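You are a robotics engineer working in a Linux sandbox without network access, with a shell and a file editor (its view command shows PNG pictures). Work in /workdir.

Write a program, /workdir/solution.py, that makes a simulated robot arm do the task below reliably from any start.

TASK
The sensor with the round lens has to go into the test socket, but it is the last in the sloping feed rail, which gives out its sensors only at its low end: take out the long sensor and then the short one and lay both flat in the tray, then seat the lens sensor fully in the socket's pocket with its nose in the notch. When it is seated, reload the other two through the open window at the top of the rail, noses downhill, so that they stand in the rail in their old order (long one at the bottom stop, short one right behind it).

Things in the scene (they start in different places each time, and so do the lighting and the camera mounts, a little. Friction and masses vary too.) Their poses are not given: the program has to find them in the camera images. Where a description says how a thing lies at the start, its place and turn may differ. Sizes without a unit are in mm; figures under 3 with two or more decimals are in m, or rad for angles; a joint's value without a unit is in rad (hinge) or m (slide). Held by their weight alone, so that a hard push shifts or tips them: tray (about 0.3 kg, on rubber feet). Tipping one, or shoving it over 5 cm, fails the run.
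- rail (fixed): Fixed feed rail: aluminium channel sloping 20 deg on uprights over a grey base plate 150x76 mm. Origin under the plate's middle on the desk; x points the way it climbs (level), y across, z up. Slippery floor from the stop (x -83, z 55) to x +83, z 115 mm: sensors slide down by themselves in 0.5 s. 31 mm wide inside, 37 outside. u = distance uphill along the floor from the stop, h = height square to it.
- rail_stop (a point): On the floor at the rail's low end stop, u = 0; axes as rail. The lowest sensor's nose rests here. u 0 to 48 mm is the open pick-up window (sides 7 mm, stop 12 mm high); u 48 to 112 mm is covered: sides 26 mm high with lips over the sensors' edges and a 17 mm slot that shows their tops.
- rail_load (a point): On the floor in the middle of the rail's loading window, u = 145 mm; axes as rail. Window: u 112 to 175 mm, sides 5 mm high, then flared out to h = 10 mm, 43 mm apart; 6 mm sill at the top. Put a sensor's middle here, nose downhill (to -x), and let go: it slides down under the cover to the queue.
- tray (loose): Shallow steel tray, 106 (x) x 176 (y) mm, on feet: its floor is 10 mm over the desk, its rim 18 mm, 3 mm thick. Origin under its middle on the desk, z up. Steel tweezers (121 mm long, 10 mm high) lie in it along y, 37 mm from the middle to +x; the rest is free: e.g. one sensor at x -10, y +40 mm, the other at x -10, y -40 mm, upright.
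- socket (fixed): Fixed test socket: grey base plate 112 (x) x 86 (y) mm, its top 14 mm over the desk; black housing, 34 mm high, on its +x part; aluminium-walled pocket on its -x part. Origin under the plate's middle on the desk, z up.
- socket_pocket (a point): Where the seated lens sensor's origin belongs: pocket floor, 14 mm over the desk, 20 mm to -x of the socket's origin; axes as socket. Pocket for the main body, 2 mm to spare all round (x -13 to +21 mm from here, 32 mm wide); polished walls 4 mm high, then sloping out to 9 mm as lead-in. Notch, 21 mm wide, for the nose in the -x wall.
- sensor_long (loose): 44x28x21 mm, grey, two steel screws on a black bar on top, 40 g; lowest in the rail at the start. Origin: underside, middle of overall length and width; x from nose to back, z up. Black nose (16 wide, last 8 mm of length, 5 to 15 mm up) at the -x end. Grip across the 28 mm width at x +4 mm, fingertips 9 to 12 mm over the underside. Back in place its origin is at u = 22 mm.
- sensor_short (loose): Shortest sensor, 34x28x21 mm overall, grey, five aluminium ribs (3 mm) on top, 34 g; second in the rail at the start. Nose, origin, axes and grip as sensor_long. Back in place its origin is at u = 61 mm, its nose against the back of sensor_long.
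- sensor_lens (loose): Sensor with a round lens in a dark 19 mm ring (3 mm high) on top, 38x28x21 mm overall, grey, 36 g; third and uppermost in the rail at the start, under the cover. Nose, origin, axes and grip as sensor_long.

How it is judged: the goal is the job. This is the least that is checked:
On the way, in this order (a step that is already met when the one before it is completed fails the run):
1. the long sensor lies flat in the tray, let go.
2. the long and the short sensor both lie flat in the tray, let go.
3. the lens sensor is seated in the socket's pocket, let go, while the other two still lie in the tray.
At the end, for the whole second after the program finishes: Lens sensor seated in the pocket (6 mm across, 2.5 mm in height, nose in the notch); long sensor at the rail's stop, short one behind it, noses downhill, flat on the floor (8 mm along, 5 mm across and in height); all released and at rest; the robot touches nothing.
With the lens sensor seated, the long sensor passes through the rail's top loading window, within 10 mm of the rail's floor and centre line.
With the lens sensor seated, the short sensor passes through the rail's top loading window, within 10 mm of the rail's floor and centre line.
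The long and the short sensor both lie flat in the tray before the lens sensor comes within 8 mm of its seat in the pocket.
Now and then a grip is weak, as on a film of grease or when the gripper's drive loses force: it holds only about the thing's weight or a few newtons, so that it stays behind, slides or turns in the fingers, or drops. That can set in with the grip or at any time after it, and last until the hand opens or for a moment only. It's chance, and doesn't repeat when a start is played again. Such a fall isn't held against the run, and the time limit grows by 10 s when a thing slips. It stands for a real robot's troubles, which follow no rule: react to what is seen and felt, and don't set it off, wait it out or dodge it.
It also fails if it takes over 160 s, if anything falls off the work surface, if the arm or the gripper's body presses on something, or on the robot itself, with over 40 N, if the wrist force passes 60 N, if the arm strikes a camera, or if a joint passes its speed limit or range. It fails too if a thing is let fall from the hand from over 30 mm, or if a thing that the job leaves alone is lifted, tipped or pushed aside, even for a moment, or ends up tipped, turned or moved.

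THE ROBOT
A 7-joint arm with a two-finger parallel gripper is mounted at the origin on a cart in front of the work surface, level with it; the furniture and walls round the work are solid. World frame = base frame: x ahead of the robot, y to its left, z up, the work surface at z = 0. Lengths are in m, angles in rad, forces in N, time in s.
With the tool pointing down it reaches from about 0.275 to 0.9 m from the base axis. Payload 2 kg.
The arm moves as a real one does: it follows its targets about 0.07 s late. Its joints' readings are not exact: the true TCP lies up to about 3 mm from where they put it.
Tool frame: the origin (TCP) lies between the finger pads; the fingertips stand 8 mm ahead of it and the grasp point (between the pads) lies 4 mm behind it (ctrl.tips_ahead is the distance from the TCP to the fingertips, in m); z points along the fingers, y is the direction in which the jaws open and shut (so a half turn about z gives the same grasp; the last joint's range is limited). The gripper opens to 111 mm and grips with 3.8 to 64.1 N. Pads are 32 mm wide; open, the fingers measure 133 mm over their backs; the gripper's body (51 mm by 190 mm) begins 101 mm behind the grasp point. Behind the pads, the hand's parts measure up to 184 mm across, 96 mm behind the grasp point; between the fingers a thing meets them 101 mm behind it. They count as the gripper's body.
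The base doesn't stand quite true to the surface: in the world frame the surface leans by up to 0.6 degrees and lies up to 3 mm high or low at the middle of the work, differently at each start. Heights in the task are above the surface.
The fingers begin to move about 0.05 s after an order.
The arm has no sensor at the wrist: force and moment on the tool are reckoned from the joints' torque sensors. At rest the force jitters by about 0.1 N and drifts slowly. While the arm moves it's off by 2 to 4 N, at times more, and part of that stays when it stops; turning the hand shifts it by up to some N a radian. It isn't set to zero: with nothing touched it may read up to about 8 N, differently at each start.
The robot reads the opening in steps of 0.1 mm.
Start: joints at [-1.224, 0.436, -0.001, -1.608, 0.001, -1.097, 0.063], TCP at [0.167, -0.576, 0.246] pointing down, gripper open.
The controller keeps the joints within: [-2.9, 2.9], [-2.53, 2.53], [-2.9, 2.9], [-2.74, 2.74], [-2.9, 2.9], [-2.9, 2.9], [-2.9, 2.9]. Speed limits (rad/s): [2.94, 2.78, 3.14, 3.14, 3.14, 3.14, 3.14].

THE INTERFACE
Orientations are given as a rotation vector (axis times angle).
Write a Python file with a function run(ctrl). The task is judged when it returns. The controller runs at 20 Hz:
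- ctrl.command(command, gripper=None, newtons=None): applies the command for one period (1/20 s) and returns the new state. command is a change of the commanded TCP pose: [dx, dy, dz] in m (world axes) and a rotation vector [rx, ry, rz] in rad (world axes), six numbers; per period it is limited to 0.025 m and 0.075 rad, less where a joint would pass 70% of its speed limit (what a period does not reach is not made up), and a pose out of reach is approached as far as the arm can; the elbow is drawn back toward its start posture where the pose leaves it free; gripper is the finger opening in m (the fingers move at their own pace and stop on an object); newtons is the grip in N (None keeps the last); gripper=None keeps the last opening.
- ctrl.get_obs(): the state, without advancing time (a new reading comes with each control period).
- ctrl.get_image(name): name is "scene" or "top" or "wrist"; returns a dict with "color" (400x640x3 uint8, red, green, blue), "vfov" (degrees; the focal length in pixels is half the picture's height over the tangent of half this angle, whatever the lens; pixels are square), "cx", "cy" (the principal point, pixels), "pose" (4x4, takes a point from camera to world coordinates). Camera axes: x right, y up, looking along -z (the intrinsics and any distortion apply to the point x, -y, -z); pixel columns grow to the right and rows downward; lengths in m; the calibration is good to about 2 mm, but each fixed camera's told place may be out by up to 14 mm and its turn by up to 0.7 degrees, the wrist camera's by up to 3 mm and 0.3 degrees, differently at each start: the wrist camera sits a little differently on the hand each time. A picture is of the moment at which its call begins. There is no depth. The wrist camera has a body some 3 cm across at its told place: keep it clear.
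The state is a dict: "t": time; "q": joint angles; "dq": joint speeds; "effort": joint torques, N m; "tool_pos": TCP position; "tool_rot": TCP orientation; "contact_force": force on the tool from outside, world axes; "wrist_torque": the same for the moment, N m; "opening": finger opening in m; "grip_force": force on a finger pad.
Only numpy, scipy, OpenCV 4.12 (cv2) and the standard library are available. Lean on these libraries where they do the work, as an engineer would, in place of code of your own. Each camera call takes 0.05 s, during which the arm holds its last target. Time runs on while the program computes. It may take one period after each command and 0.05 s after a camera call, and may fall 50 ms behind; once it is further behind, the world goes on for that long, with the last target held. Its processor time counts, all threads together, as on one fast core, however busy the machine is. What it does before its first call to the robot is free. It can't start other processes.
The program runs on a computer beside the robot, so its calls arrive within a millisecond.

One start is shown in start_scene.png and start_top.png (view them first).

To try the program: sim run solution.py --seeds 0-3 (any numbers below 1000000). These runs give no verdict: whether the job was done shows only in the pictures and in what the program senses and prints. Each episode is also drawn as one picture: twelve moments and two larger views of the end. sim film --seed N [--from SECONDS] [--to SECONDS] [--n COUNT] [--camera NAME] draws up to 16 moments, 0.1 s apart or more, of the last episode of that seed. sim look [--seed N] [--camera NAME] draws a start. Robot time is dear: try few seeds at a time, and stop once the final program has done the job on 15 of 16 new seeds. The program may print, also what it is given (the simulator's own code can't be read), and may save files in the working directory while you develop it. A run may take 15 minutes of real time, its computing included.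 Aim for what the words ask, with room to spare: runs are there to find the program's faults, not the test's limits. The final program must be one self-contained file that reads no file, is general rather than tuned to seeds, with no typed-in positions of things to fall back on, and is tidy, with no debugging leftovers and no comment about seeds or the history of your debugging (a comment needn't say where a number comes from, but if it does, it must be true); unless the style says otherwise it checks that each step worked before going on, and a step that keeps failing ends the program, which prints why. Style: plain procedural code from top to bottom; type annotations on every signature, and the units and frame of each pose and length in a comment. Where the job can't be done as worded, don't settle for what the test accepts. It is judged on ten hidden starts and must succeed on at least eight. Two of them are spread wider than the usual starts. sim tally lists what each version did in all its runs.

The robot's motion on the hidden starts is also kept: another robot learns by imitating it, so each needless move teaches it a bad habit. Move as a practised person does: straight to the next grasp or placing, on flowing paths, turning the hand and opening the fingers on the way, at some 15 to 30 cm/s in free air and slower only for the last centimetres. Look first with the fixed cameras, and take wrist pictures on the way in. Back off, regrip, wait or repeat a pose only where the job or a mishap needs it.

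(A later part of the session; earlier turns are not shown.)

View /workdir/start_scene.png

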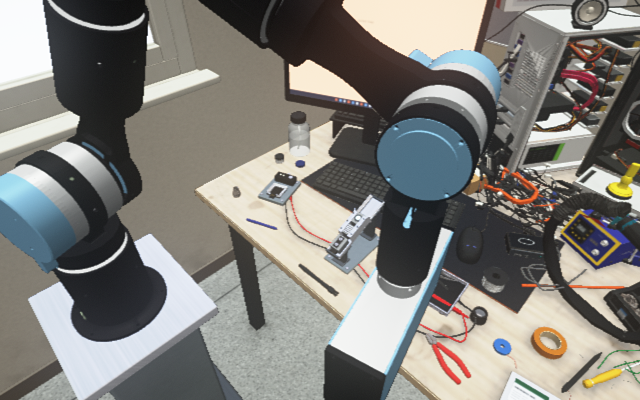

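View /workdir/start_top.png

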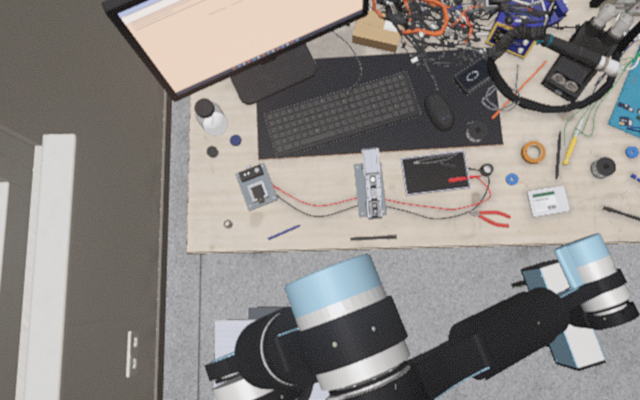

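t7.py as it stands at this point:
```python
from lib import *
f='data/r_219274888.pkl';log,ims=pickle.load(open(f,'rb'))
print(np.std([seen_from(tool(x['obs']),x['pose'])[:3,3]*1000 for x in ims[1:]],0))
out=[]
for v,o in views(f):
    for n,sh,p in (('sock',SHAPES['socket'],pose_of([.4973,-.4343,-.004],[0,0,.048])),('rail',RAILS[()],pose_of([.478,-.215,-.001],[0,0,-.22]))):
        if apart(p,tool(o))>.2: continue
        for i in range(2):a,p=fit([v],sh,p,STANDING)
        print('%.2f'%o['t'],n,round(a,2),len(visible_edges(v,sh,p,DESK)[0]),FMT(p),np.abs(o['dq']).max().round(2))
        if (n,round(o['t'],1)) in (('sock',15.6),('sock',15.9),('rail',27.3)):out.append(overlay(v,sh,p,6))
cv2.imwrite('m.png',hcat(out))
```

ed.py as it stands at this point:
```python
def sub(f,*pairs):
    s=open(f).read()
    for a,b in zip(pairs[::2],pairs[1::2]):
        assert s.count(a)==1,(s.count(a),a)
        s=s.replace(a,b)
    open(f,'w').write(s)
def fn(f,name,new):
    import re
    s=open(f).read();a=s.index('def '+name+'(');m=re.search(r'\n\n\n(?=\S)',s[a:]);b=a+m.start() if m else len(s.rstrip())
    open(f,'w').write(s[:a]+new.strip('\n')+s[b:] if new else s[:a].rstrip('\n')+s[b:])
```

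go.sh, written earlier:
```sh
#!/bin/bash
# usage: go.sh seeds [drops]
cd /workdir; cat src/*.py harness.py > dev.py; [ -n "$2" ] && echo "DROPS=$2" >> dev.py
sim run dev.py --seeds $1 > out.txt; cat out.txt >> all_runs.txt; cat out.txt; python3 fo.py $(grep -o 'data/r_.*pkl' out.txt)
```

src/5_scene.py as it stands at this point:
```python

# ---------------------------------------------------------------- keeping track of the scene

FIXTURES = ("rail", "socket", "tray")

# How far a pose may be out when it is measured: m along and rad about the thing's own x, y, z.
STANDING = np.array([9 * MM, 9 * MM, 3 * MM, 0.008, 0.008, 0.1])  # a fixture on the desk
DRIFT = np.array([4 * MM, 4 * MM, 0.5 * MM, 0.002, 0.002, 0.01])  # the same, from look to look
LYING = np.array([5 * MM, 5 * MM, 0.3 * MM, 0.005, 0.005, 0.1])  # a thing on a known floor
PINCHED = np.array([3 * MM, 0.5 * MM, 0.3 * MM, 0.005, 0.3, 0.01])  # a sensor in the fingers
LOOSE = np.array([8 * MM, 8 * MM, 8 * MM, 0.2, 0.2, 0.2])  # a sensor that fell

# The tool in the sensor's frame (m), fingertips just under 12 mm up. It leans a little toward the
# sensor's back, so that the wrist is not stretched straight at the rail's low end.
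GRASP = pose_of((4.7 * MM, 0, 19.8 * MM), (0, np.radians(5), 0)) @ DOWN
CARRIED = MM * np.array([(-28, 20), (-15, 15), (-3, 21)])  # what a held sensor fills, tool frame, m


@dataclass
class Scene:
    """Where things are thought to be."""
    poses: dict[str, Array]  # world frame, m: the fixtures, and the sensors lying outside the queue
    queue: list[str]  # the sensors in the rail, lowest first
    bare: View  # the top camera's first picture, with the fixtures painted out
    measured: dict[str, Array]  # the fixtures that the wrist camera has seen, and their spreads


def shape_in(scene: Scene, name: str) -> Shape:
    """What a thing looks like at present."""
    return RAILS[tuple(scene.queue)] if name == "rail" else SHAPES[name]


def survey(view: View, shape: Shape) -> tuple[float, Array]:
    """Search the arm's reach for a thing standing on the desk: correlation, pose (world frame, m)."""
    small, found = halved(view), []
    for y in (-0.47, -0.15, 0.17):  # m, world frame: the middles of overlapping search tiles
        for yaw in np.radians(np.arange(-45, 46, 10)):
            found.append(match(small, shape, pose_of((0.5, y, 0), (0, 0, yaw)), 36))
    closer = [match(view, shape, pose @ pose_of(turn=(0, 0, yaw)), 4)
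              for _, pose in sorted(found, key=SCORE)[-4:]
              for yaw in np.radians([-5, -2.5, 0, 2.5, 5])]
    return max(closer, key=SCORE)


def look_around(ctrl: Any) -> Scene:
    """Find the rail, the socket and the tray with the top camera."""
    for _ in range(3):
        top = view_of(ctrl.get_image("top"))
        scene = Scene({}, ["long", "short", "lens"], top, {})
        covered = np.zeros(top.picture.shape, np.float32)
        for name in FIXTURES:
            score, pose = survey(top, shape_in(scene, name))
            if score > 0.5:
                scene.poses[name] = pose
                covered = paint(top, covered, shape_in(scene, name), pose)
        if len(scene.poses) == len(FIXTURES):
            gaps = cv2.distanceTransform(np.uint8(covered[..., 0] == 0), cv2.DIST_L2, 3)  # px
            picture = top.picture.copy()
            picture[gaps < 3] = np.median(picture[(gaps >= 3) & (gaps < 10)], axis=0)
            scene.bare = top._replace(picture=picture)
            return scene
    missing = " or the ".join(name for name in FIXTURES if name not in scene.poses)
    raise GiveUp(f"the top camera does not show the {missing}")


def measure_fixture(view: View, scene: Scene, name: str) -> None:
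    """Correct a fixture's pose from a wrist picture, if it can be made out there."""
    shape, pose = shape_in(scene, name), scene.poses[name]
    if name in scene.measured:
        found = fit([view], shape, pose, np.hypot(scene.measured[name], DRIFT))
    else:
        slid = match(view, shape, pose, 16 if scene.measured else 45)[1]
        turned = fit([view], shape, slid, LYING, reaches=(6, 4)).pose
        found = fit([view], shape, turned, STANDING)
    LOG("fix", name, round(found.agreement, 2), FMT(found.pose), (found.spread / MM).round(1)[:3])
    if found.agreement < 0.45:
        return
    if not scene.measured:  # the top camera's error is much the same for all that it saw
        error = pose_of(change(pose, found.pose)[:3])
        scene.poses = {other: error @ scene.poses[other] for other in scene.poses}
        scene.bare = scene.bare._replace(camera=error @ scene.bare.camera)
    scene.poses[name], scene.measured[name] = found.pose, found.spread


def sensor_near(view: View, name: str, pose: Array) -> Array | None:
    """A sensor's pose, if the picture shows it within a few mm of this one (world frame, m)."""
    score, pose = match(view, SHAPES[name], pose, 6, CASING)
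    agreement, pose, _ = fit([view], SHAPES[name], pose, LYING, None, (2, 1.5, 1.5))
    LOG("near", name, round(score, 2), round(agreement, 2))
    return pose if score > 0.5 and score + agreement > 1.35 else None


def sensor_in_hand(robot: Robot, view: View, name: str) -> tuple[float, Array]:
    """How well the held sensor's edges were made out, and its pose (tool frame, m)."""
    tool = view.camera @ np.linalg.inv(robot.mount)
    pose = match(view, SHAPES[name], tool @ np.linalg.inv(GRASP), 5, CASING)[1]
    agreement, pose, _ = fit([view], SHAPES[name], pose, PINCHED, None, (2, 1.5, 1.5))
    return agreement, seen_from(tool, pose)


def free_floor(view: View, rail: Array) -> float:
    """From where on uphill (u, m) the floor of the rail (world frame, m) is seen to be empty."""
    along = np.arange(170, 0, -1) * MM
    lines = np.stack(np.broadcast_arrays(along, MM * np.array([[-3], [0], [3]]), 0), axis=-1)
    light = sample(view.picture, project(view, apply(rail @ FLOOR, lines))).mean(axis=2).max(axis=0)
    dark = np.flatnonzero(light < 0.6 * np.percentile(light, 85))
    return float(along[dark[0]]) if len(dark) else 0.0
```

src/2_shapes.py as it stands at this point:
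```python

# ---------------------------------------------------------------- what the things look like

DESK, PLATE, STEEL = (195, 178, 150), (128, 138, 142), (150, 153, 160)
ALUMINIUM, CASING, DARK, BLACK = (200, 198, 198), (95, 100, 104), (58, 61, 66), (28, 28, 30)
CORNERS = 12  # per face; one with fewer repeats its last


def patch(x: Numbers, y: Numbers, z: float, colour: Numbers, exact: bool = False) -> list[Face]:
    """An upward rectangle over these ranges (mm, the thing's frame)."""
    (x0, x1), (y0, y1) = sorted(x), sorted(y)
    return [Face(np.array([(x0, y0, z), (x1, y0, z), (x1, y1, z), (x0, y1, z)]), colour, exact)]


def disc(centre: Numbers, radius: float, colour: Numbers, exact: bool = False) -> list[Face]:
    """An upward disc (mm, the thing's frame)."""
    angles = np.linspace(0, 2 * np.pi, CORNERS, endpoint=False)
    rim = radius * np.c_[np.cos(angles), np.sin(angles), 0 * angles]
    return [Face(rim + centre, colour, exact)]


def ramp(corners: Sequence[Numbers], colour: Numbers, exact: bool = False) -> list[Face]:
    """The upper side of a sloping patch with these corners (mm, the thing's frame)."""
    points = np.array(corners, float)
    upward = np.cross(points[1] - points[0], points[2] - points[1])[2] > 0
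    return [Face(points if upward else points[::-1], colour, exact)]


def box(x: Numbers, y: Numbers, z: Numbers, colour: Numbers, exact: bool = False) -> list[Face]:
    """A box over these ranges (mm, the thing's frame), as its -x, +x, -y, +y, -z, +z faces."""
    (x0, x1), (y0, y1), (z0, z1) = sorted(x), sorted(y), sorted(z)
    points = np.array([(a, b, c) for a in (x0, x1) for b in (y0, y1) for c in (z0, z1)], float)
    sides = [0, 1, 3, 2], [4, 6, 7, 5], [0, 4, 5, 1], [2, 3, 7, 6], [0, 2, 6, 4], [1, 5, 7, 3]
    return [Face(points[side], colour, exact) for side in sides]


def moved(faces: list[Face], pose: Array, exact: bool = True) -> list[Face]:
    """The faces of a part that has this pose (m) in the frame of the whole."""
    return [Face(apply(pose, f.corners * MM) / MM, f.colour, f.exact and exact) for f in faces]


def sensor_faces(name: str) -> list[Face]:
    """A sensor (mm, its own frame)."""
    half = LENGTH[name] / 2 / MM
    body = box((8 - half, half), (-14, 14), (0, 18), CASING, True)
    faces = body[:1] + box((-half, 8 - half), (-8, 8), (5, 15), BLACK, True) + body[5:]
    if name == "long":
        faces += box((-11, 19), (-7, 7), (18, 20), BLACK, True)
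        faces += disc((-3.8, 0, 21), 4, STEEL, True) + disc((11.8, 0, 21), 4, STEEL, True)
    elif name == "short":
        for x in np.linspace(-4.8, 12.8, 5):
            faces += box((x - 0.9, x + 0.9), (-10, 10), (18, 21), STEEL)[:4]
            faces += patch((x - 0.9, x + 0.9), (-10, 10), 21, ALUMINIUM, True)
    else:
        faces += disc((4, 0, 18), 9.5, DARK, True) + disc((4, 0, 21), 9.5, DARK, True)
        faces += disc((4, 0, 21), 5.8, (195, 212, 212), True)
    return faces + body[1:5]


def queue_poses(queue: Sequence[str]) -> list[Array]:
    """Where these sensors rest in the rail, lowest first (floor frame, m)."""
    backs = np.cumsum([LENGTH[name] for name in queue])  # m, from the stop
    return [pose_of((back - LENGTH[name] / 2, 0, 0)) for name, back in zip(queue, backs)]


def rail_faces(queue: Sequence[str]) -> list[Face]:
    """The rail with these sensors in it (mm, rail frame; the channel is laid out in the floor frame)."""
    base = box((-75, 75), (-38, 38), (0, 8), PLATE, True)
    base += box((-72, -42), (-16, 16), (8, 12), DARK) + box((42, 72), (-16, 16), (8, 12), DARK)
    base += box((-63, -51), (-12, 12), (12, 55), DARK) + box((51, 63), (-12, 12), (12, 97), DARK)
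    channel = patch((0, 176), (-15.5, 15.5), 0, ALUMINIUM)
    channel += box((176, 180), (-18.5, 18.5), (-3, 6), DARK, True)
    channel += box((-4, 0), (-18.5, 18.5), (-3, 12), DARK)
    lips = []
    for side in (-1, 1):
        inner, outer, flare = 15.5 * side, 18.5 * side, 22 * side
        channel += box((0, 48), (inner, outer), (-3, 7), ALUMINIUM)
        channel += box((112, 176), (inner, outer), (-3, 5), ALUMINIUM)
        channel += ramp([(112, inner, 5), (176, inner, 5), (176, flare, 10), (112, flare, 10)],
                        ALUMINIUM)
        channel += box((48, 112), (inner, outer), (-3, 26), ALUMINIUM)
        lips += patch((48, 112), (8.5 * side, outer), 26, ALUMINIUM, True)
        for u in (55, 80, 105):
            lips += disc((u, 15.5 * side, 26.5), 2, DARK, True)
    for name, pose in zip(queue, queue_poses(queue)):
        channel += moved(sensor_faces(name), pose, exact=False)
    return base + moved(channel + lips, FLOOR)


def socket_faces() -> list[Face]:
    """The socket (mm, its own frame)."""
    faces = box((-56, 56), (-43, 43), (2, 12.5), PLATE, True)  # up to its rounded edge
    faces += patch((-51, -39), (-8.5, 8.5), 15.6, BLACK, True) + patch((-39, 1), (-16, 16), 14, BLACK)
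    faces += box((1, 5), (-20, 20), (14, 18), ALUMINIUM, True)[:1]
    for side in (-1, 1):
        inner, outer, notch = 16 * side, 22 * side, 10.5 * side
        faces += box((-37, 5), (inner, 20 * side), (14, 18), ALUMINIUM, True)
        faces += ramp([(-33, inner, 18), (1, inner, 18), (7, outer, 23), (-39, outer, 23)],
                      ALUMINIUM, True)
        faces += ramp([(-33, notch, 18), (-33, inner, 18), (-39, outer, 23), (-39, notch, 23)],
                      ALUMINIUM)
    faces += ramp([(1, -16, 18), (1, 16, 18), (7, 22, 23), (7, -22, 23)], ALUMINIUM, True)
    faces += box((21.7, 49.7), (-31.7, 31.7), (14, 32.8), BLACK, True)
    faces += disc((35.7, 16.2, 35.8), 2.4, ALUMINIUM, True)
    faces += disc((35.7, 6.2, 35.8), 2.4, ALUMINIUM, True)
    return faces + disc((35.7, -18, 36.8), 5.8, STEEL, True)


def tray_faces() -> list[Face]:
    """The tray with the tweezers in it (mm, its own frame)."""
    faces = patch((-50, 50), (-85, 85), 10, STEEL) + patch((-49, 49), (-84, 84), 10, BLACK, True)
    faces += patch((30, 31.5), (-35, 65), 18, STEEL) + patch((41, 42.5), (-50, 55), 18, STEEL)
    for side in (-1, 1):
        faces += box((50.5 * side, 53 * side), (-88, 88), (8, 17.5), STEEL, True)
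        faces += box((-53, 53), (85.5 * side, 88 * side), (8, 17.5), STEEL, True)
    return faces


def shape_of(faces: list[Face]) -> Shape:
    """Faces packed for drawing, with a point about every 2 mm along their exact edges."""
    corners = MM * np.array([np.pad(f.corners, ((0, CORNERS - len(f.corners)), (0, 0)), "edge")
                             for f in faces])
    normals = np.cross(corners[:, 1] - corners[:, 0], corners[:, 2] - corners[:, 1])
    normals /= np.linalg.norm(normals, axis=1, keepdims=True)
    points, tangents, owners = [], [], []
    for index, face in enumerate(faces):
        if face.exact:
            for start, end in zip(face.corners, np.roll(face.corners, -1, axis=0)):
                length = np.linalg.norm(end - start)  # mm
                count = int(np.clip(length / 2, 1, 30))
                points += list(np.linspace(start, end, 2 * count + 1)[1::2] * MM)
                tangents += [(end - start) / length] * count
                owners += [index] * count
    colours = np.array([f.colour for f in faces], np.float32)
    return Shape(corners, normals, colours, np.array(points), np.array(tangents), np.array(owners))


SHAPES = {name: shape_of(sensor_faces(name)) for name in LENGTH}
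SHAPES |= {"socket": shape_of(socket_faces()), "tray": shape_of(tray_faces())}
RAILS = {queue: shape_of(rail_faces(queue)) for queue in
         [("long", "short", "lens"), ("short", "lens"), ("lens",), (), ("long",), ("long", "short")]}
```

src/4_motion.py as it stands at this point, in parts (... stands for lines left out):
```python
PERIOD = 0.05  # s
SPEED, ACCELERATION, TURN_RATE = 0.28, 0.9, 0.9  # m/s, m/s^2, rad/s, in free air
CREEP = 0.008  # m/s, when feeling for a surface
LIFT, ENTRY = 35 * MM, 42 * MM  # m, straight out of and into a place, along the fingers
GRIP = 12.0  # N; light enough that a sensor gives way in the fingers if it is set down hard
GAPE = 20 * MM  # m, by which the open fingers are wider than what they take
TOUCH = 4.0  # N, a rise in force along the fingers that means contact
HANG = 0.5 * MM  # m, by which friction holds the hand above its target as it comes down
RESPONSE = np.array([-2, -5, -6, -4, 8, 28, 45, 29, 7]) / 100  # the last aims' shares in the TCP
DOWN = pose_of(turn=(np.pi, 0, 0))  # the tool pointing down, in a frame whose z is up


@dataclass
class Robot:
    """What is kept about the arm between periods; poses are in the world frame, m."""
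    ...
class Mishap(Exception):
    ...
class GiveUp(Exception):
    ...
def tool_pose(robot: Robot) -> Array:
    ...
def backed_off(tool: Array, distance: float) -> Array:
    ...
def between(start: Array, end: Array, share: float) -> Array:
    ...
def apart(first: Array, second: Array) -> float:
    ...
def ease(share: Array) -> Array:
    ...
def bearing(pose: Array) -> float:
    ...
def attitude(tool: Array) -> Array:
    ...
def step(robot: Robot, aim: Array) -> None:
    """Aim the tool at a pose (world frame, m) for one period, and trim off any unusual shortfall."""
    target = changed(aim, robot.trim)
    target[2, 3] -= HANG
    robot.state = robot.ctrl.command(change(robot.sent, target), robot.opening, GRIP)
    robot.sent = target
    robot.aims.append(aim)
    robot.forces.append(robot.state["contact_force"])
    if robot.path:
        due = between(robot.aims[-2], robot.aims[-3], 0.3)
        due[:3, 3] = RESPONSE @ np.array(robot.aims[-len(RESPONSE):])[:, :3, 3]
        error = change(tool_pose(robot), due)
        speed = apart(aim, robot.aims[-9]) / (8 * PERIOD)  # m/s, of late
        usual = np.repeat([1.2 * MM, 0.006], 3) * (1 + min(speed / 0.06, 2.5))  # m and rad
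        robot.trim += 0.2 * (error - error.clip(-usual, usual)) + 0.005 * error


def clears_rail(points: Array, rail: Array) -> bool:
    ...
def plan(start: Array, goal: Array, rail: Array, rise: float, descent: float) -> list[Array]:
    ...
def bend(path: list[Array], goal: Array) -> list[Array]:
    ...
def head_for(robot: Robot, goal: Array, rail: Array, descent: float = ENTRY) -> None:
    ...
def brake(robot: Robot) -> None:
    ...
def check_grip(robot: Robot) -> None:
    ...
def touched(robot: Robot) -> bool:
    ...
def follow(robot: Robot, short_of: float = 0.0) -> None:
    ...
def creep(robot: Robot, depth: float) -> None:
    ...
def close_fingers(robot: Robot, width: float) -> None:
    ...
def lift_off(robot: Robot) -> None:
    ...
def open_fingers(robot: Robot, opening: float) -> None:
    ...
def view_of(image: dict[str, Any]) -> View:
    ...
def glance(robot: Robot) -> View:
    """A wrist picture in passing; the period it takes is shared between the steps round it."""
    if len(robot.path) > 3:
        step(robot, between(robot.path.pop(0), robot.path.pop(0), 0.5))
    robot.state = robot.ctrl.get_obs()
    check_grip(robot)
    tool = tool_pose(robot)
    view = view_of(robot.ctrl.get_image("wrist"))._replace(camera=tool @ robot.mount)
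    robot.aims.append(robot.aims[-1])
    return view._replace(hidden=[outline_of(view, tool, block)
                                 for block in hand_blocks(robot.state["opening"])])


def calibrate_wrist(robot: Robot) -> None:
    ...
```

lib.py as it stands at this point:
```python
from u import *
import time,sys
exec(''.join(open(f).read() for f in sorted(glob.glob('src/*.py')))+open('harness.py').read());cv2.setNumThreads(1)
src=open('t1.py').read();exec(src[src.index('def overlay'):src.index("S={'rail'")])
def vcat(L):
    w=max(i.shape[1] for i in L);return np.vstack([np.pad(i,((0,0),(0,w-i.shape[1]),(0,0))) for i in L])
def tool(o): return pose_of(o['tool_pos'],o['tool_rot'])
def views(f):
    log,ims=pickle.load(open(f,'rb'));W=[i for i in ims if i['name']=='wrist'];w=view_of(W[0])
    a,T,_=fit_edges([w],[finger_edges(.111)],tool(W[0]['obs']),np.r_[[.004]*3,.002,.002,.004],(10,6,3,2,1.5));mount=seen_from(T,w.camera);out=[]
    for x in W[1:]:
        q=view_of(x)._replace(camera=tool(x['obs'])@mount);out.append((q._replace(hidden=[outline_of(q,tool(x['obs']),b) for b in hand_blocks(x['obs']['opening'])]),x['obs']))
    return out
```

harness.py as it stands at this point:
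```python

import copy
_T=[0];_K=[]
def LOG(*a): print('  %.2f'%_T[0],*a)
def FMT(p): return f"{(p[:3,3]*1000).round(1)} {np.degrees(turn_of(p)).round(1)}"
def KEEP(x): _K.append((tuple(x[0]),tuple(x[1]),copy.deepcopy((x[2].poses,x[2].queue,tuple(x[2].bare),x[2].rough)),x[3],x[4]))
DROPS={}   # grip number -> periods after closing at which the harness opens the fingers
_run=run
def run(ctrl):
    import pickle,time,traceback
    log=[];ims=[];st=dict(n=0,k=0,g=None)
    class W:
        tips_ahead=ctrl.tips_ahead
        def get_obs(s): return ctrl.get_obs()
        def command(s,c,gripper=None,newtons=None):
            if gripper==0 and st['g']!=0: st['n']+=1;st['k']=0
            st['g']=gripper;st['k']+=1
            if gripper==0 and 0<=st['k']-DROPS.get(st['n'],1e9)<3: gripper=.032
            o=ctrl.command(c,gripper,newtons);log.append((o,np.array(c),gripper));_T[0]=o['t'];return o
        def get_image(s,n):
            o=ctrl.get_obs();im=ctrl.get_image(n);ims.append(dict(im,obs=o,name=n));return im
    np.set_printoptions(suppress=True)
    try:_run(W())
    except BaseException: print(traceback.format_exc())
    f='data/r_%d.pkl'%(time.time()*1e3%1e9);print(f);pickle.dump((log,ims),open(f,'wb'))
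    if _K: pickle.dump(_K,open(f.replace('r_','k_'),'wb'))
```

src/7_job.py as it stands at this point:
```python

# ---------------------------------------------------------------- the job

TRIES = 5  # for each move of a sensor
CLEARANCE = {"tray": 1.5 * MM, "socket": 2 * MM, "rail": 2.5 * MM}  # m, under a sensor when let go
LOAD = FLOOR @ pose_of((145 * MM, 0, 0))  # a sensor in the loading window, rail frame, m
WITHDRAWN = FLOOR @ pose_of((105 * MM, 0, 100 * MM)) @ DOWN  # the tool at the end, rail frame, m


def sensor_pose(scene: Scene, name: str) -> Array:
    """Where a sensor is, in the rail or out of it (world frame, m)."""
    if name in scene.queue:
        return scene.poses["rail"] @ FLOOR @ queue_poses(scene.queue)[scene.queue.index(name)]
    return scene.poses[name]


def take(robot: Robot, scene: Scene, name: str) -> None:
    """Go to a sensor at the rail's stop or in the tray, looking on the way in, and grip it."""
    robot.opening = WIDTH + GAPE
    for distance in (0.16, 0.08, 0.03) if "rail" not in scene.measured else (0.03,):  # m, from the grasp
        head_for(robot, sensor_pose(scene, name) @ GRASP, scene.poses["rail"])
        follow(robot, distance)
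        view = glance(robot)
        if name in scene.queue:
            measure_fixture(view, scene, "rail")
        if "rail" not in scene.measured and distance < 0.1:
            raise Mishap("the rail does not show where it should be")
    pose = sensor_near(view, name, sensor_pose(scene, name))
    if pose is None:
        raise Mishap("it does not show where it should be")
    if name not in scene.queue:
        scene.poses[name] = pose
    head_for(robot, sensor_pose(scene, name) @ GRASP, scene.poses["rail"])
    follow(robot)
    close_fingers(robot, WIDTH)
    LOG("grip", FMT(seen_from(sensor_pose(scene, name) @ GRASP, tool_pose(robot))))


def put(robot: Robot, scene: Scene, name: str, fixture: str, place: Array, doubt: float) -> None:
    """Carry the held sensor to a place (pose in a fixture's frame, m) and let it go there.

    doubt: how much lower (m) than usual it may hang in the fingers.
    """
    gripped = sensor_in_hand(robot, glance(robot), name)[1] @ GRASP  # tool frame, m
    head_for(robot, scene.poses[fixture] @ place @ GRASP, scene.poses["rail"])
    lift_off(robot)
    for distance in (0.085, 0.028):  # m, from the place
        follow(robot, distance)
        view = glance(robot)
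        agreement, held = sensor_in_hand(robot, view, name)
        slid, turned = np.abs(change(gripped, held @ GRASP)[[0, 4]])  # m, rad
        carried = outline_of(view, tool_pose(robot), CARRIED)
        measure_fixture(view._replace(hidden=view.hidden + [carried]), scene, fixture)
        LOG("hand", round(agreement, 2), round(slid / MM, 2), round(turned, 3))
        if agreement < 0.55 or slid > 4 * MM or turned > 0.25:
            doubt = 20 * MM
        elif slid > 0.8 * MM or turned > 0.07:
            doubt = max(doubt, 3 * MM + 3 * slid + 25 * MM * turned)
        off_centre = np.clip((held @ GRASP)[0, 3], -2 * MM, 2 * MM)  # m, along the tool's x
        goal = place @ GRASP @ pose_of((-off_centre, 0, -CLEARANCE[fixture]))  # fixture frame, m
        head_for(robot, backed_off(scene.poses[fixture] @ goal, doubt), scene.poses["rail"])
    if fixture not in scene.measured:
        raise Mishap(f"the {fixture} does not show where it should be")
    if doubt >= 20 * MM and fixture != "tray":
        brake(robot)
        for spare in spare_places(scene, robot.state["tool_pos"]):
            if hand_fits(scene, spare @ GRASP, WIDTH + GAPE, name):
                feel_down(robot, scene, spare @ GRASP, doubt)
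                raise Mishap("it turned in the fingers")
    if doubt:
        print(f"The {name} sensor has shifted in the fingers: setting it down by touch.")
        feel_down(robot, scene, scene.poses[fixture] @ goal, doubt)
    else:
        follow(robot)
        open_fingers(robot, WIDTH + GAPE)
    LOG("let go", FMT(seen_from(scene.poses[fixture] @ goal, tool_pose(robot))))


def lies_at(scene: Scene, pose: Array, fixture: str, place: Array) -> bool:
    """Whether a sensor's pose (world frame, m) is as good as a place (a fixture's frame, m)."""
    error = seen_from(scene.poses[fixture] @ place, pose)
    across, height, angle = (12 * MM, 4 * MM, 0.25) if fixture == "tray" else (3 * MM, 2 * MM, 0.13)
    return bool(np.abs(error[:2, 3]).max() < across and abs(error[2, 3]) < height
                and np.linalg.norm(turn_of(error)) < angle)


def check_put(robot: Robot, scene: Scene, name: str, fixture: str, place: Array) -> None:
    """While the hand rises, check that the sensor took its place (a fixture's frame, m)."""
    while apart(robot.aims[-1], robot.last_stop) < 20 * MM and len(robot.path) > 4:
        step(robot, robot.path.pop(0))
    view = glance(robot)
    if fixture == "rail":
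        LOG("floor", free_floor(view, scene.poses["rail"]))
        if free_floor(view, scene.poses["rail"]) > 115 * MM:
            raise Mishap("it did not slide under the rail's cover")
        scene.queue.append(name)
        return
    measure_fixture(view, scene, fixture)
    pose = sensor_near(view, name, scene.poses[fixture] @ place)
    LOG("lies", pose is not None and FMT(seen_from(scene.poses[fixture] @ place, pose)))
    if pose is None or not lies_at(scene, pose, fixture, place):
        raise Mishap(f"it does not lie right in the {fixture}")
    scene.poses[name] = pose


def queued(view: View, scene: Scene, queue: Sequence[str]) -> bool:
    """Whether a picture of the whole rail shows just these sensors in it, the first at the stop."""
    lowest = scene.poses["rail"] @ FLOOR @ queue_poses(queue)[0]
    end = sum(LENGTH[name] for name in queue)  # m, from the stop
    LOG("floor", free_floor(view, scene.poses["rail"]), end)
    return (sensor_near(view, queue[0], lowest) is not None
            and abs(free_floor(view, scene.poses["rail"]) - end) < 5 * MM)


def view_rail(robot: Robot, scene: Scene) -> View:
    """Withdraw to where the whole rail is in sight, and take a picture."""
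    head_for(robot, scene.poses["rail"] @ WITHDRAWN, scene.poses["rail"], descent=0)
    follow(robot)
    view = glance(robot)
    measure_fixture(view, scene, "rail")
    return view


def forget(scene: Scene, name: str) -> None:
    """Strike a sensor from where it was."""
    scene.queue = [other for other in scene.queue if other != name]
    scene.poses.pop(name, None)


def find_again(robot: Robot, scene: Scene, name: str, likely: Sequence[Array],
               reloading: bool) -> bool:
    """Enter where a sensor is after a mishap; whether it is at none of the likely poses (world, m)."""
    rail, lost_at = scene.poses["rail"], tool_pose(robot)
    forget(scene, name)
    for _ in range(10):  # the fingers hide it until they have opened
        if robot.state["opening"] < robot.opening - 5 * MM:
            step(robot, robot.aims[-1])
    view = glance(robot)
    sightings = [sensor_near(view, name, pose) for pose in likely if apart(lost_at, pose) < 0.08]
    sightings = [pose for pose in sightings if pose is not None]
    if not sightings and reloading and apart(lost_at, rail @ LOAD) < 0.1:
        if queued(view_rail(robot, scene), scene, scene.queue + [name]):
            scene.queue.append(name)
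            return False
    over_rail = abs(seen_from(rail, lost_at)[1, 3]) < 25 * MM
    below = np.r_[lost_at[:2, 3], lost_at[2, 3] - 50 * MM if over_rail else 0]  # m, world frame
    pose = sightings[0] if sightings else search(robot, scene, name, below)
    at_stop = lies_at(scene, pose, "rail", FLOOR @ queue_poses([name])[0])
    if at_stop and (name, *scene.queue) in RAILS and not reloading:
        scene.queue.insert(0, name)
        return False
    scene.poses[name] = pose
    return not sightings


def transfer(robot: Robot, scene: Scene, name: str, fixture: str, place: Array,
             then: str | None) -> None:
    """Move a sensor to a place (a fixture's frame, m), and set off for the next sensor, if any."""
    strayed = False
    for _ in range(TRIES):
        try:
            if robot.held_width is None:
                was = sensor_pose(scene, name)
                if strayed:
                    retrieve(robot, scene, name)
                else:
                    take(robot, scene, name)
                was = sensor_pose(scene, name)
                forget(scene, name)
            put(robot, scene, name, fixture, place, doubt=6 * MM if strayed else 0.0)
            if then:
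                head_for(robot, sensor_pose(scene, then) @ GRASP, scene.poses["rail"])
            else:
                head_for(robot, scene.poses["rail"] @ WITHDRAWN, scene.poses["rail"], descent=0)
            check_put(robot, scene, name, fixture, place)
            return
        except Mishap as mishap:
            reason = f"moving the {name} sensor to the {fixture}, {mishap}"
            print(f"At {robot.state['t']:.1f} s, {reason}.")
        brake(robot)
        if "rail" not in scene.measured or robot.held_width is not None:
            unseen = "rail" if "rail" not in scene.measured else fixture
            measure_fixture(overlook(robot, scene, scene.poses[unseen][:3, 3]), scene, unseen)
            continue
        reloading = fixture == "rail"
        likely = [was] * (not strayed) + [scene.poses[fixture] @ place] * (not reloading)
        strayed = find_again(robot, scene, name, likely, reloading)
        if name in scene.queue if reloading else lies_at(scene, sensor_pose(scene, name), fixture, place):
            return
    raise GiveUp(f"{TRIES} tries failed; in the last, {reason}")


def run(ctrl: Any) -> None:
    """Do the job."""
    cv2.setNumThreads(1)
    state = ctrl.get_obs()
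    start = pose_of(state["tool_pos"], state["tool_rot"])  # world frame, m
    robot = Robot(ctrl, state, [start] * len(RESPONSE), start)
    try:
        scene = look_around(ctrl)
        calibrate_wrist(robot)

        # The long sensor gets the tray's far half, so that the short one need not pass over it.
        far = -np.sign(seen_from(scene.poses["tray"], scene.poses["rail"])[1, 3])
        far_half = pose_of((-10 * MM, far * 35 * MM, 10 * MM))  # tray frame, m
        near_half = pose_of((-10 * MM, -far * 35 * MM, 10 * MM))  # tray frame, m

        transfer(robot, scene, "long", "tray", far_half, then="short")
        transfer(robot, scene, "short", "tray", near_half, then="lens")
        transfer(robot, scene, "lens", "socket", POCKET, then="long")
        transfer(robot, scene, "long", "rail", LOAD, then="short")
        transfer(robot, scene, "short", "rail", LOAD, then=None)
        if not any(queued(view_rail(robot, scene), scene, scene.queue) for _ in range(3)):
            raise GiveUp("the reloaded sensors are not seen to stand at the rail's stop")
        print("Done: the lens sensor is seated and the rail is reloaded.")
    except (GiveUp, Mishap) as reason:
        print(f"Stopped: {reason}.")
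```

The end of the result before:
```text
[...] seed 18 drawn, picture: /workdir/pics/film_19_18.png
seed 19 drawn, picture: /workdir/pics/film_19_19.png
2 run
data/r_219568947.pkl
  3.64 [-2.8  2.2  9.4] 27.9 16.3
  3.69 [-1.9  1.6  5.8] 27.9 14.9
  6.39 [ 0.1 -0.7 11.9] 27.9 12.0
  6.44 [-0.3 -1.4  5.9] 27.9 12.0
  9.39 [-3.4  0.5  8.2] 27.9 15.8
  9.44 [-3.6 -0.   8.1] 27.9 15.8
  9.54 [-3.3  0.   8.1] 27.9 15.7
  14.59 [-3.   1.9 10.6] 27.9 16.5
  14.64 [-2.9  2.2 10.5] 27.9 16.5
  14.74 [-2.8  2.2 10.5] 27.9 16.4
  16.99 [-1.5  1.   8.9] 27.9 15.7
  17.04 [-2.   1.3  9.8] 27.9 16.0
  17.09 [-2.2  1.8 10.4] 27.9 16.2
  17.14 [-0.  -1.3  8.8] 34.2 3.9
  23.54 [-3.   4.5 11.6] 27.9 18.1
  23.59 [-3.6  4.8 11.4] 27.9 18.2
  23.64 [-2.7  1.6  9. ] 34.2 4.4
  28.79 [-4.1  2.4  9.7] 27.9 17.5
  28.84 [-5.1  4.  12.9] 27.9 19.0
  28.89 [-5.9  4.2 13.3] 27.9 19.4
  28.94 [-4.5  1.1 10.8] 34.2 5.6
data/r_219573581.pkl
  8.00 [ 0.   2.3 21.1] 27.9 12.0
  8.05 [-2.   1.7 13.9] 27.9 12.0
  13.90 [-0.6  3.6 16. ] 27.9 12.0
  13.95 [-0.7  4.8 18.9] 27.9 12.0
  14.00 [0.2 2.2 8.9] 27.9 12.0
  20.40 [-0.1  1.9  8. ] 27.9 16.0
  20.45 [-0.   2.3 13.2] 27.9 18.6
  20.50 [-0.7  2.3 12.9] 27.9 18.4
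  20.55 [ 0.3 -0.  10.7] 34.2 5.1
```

```bash
cd /workdir; cat > t7.py <<'E'
from lib import *
out=[]
for f,ts,p0 in (('data/r_219573581.pkl',(7.45,8.5),pose_of([.5264,-.2418,-.001],[0,0,.118])),('data/r_219568947.pkl',(5.79,6.89),pose_of([.493,.1147,-.002],[0,0,-.016]))):
  V=views(f)
  for t in ts:
    v,o=min(V,key=lambda x:abs(x[1]['t']-t));a,p,s=fit([v],SHAPES['tray'],p0,STANDING);print(a,FMT(p));out.append(overlay(v,SHAPES['tray'],p,4))
cv2.imwrite('m.png',vcat([hcat(out[:2]),hcat(out[2:])]))
E
python3 t7.py
```

View /workdir/m.png

```text
0.7974683544303798 [ 527.2 -240.7   -0.1] [ 0.  -0.4  6.8]
0.7291666666666666 [ 526.3 -241.4   -0.8] [-0.   0.2  6.8]
0.7947019867549668 [493.  114.7  -3.9] [ 0.1 -0.1 -0.9]
0.8486842105263158 [493.5 114.    0.2] [ 0.2 -0.1 -1. ]
```

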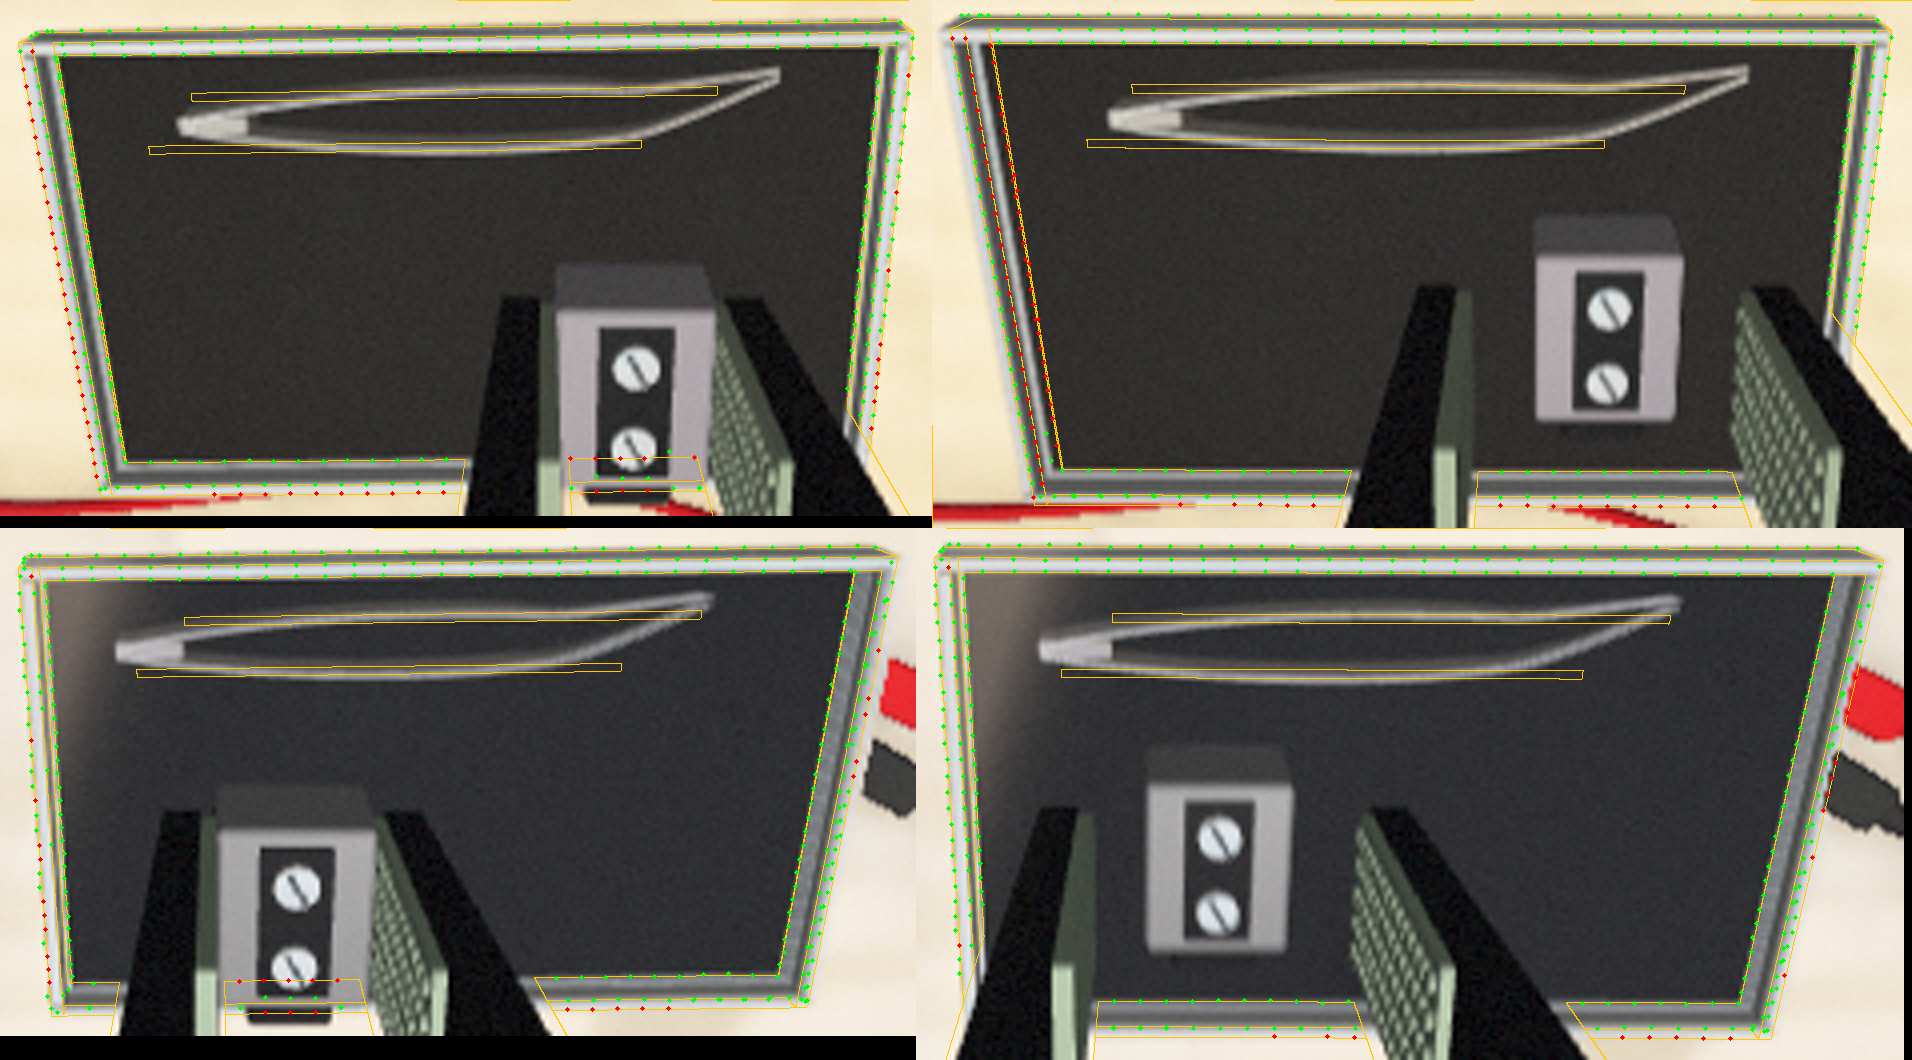

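```bash
cd /workdir; python3 - <<'E'
from ed import *
f='src/5_scene.py'
sub(f,'''    if name in scene.measured:
        found = fit([view], shape, pose, np.hypot(scene.measured[name], DRIFT))
    else:
        slid = match(view, shape, pose, 16 if scene.measured else 45)[1]
        turned = fit([view], shape, slid, LYING, reaches=(6, 4)).pose
        found = fit([view], shape, turned, STANDING)
''','''    found = Fit(0.0, pose, STANDING)
    if name in scene.measured:
        found = fit([view], shape, pose, np.hypot(scene.measured[name], DRIFT))
    if found.agreement < 0.8:  # start afresh, from a few heights lest a neighbouring edge is taken
        slid = match(view, shape, pose, 16 if scene.measured else 45)[1]
        turned = fit([view], shape, slid, LYING, reaches=(6, 4)).pose
        sight = (view.camera - turned)[:3, 3]  # m, world frame
        afresh = max((fit([view], shape, pose_of(share * sight) @ turned, STANDING)
                      for share in (0, -0.01, 0.01)), key=SCORE)
        found = afresh if afresh.agreement > found.agreement + 0.08 else found
''')
sub('src/2_shapes.py','(-88, 88), (8, 17.5), STEEL','(-88, 88), (8, 17.5), RIM','88 * side), (8, 17.5), STEEL','88 * side), (8, 17.5), RIM','DESK, PLATE, STEEL = (195, 178, 150), (128, 138, 142), (150, 153, 160)','DESK, PLATE, STEEL, RIM = (195, 178, 150), (128, 138, 142), (150, 153, 160), (170, 172, 176)','(-35, 65), 18','(-35, 58), 18')
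sub('src/4_motion.py','HANG = 0.5 * MM  # m, by which friction holds the hand above its target as it comes down\n','PICTURE_AGE = 0.005  # s, about half a usual exposure\n','    target[2, 3] -= HANG\n','',
'''    if len(robot.path) > 3:
        step(robot, between(robot.path.pop(0), robot.path.pop(0), 0.5))
    robot.state = robot.ctrl.get_obs()
    check_grip(robot)
    tool = tool_pose(robot)
''','''    earlier = tool_pose(robot)
    if len(robot.path) > 3:
        step(robot, between(robot.path.pop(0), robot.path.pop(0), 0.5))
    robot.state = robot.ctrl.get_obs()
    check_grip(robot)
    tool = between(tool_pose(robot), earlier, PICTURE_AGE / PERIOD)
''')
sub('harness.py','x[2].rough','x[2].measured')
sub('src/7_job.py','carried = outline_of(view, tool_pose(robot), CARRIED)','carried = outline_of(view, view.camera @ np.linalg.inv(robot.mount), CARRIED)')
s=open('harness.py').read()
s=s.replace("if gripper==0 and st['g']!=0: st['n']+=1;st['k']=0","if gripper==0 and st['g']!=0: st['k']=0;st['n']=_N[0];_N[0]=0")
s=s.replace("_run=run","""_N=[0,0];_tr=transfer
def transfer(*a,**k):
    _N[1]+=1;_N[0]=_N[1];return _tr(*a,**k)
_run=run""").replace("log=[];ims","_N[1]=0;_K.clear();log=[];ims")
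open('harness.py','w').write(s)
E
./go.sh 3 '{1:22,2:12,3:22,4:26,5:14}' | grep -v 'fix\|hand'
```

```text
seed 3: stopped at 110.12 s: the arm or the gripper's body pressed on something with over 40 N (arm upper2 on window_left_c4) (110.12 s, 15.59 s of it while the program computed)
  peaks (forces smoothed over 0.04 s; joint_speed as a share of its limit): {'wrist_N': 19.53, 'joint_speed': 0.47}
  printed:
      2.77 near long 0.76 0.99
      3.62 grip [ 0.5  1.  -0.5] [-0.1  0.1  0. ]
    At 4.8 s, moving the long sensor to the tray, it slipped out of the fingers.
      9.68 found 407 [ 510.7 -117.8   10.4] [ 84.8 -37.9 -37.4] first [ 510.9 -118.2    9.1] [ 86.2 -37.4 -38. ]
      9.68 lay out [ 502.9 -124.9   16.3] [ 0.2 -0.7 41.9] [ 509.9 -117.9   15.1] [-0. -0. 73.] 0.044
      23.07 found 321 [ 512.3 -108.1    9.9] [ 89.2 -17.6 -16.8] first [ 512.4 -106.9   10. ] [ 90.9 -16.2 -13.4]
      23.07 lay out [ 507.2 -120.6   15.2] [ 13.  -20.   67.2] [ 512.  -105.6   14.2] [-26.1  43.1  58.5] 0.044
      37.47 found 578 [ 511.8 -107.1   -4.3] [  0.3  -0.5 -27.7] first [ 512.5 -106.9   -3.1] [  1.8  -0.7 -27.6]
    The long sensor has shifted in the fingers: setting it down by touch.
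      44.88 let go [ 0.2 -0.   3.9] [ 0. -0.  0.]
      45.23 near long 0.79 1.0
      45.23 lies [ 1.   0.1 -0. ] [ 0.  -0.  -0.3]
      47.08 near short 0.89 1.0
      47.93 grip [ 0.2 -0.2  0.5] [-0. -0. -0.]
    At 48.3 s, moving the short sensor to the tray, the grip went weak.
      48.38 near short 0.9 1.0
      48.48 near short 0.9 1.0
      48.98 grip [-0.2  0.1  0.3] [-0. -0.  0.]
      51.68 let go [ 0.1 -0.2  0.6] [ 0. -0.  0.]
      52.03 near short 0.9 1.0
      52.03 lies [ 0.9  0.2 -0. ] [ 0.   0.  -0.2]
      53.63 near lens 0.93 1.0
      54.48 grip [-0.   0.   0.6] [-0. -0.  0.]
    At 55.6 s, moving the lens sensor to the socket, it slipped out of the fingers.
      60.45 found 285 [ 516.7 -393.5    8.3] [-89.4  -9.2   8.3] first [ 516.6 -393.5    8.8] [-90.4  -7.9   9.5]
      60.45 lay out [ 514.  -380.3   13.8] [-14.4 -18.6 -78. ] [ 537.1 -321.2   14.2] [ 43.6  33.5 -98. ] 0.038
      73.23 found 400 [ 534.5 -325.6   -4.9] [  0.5  -0.5 -15.5] first [ 534.9 -325.4   -3. ] [  1.4  -0.5 -15.8]
      73.23 lay out [ 534.3 -325.7   12.1] [-0.  -0.8 74.5] [ 534.4 -324.8   12.1] [-0.  -0.  54.6] 0.038
      87.50 found 392 [ 531.9 -324.8   -4.9] [  0.8  -0.4 -34.6] first [ 532.8 -324.6   -3.1] [  3.   -1.1 -35.4]
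    The lens sensor has shifted in the fingers: setting it down by touch.
      93.98 let go [-0.1 -0.2 -0.4] [-0. -0. -0.]
      94.33 near lens 0.9 1.0
      94.33 lies [ 0.2  0.6 -0. ] [ 0.  -0.  -0.4]
      96.88 near long 0.78 1.0
      97.73 grip [-0.4  0.   0.6] [ 0.  -0.1 -0. ]
    At 99.1 s, moving the long sensor to the rail, it slipped out of the fingers.
      103.78 found 738 [537.9 -29.4  17.5] [117.2 136.1   1.1] first [537.3 -29.1  18.5] [115.6 134.7  -1.7]
      103.78 lay out [540.8 -29.   15.9] [-1.4 21.2  8.5] [525.  -55.5  16.1] [-33.9 -39.5 -76. ] 0.044
    Traceback (most recent call last):
      File "/workdir/dev.py", line 1378, in run
        try:_run(W())
            ~~~~^^^^^
      File "/workdir/dev.py", line 1346, in run
        transfer(robot, scene, "long", "rail", LOAD, then="short")
        ~~~~~~~~^^^^^^^^^^^^^^^^^^^^^^^^^^^^^^^^^^^^^^^^^^^^^^^^^^
      File "/workdir/dev.py", line 1362, in transfer
        _N[1]+=1;_N[0]=_N[1];return _tr(*a,**k)
                                    ~~~^^^^^^^^
      File "/workdir/dev.py", line 1300, in transfer
        retrieve(robot, scene, name)
        ~~~~~~~~^^^^^^^^^^^^^^^^^^^^
      File "/workdir/dev.py", line 1133, in retrieve
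        lay_out(robot, scene, name)
        ~~~~~~~^^^^^^^^^^^^^^^^^^^^
      File "/workdir/dev.py", line 1115, in lay_out
        feel_down(robot, scene, tool, 10 * MM)
        ~~~~~~~~~^^^^^^^^^^^^^^^^^^^^^^^^^^^^^
      File "/workdir/dev.py", line 1089, in feel_down
        follow(robot)
        ~~~~~~^^^^^^^
      File "/workdir/dev.py", line 653, in follow
        step(robot, robot.path.pop(0))
        ~~~~^^^^^^^^^^^^^^^^^^^^^^^^^^
      File "/workdir/dev.py", line 536, in step
        robot.state = robot.ctrl.command(change(robot.sent, target), robot.opening, GRIP)
                      ~~~~~~~~~~~~~~~~~~^^^^^^^^^^^^^^^^^^^^^^^^^^^^^^^^^^^^^^^^^^^^^^^^^
      File "/workdir/dev.py", line 1374, in command
        o=ctrl.command(c,gripper,newtons);log.append((o,np.array(c),gripper));_T[0]=o['t'];return o
    Over: ended
    
    data/r_219919873.pkl
seed 3 drawn, picture: /workdir/pics/film_20_3.png
1 run
data/r_219919873.pkl
  17.22 [-1.5  1.1 11.3] 43.9 12.0
  17.27 [-2.3  1.  12.9] 43.9 12.0
  32.28 [1.  4.7 4.7] 43.9 13.7
  32.33 [0.1 4.7 6. ] 43.9 14.6
  41.08 [-0.7  1.1  8.5] 27.9 12.0
  41.13 [-1.5  1.6 12.8] 27.9 12.0
  41.23 [-1.3  1.3  7.9] 27.9 12.0
  44.73 [-0.7  0.7 10.3] 27.9 12.0
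  44.78 [-2.1  0.3 12.2] 27.9 12.0
  44.83 [-1.6  0.5  6.9] 27.9 12.0
  48.93 [-4.   0.6 10.2] 27.9 12.0
  48.98 [-4.3 -0.3  8.4] 27.9 12.0
  49.08 [-3.9 -0.8  7.4] 27.9 12.0
  54.58 [-0.5  0.7  6.2] 27.9 12.0
  67.59 [-0.2 -1.6  7.5] 37.9 12.0
  67.64 [-0.  -1.6  7.9] 37.9 12.0
  82.57 [  1.5 -18.1  -7.2] 101.7 8.7
  91.23 [-1.4  1.7  9.1] 27.9 12.0
  91.33 [-1.4  1.5  8. ] 27.9 12.0
  93.83 [0.3 0.8 6.6] 27.9 15.4
  93.88 [0.5 0.9 9. ] 27.9 16.7
  93.93 [0.5 0.5 8. ] 27.9 16.1
  93.98 [0.4 0.9 7.8] 34.2 3.6
```

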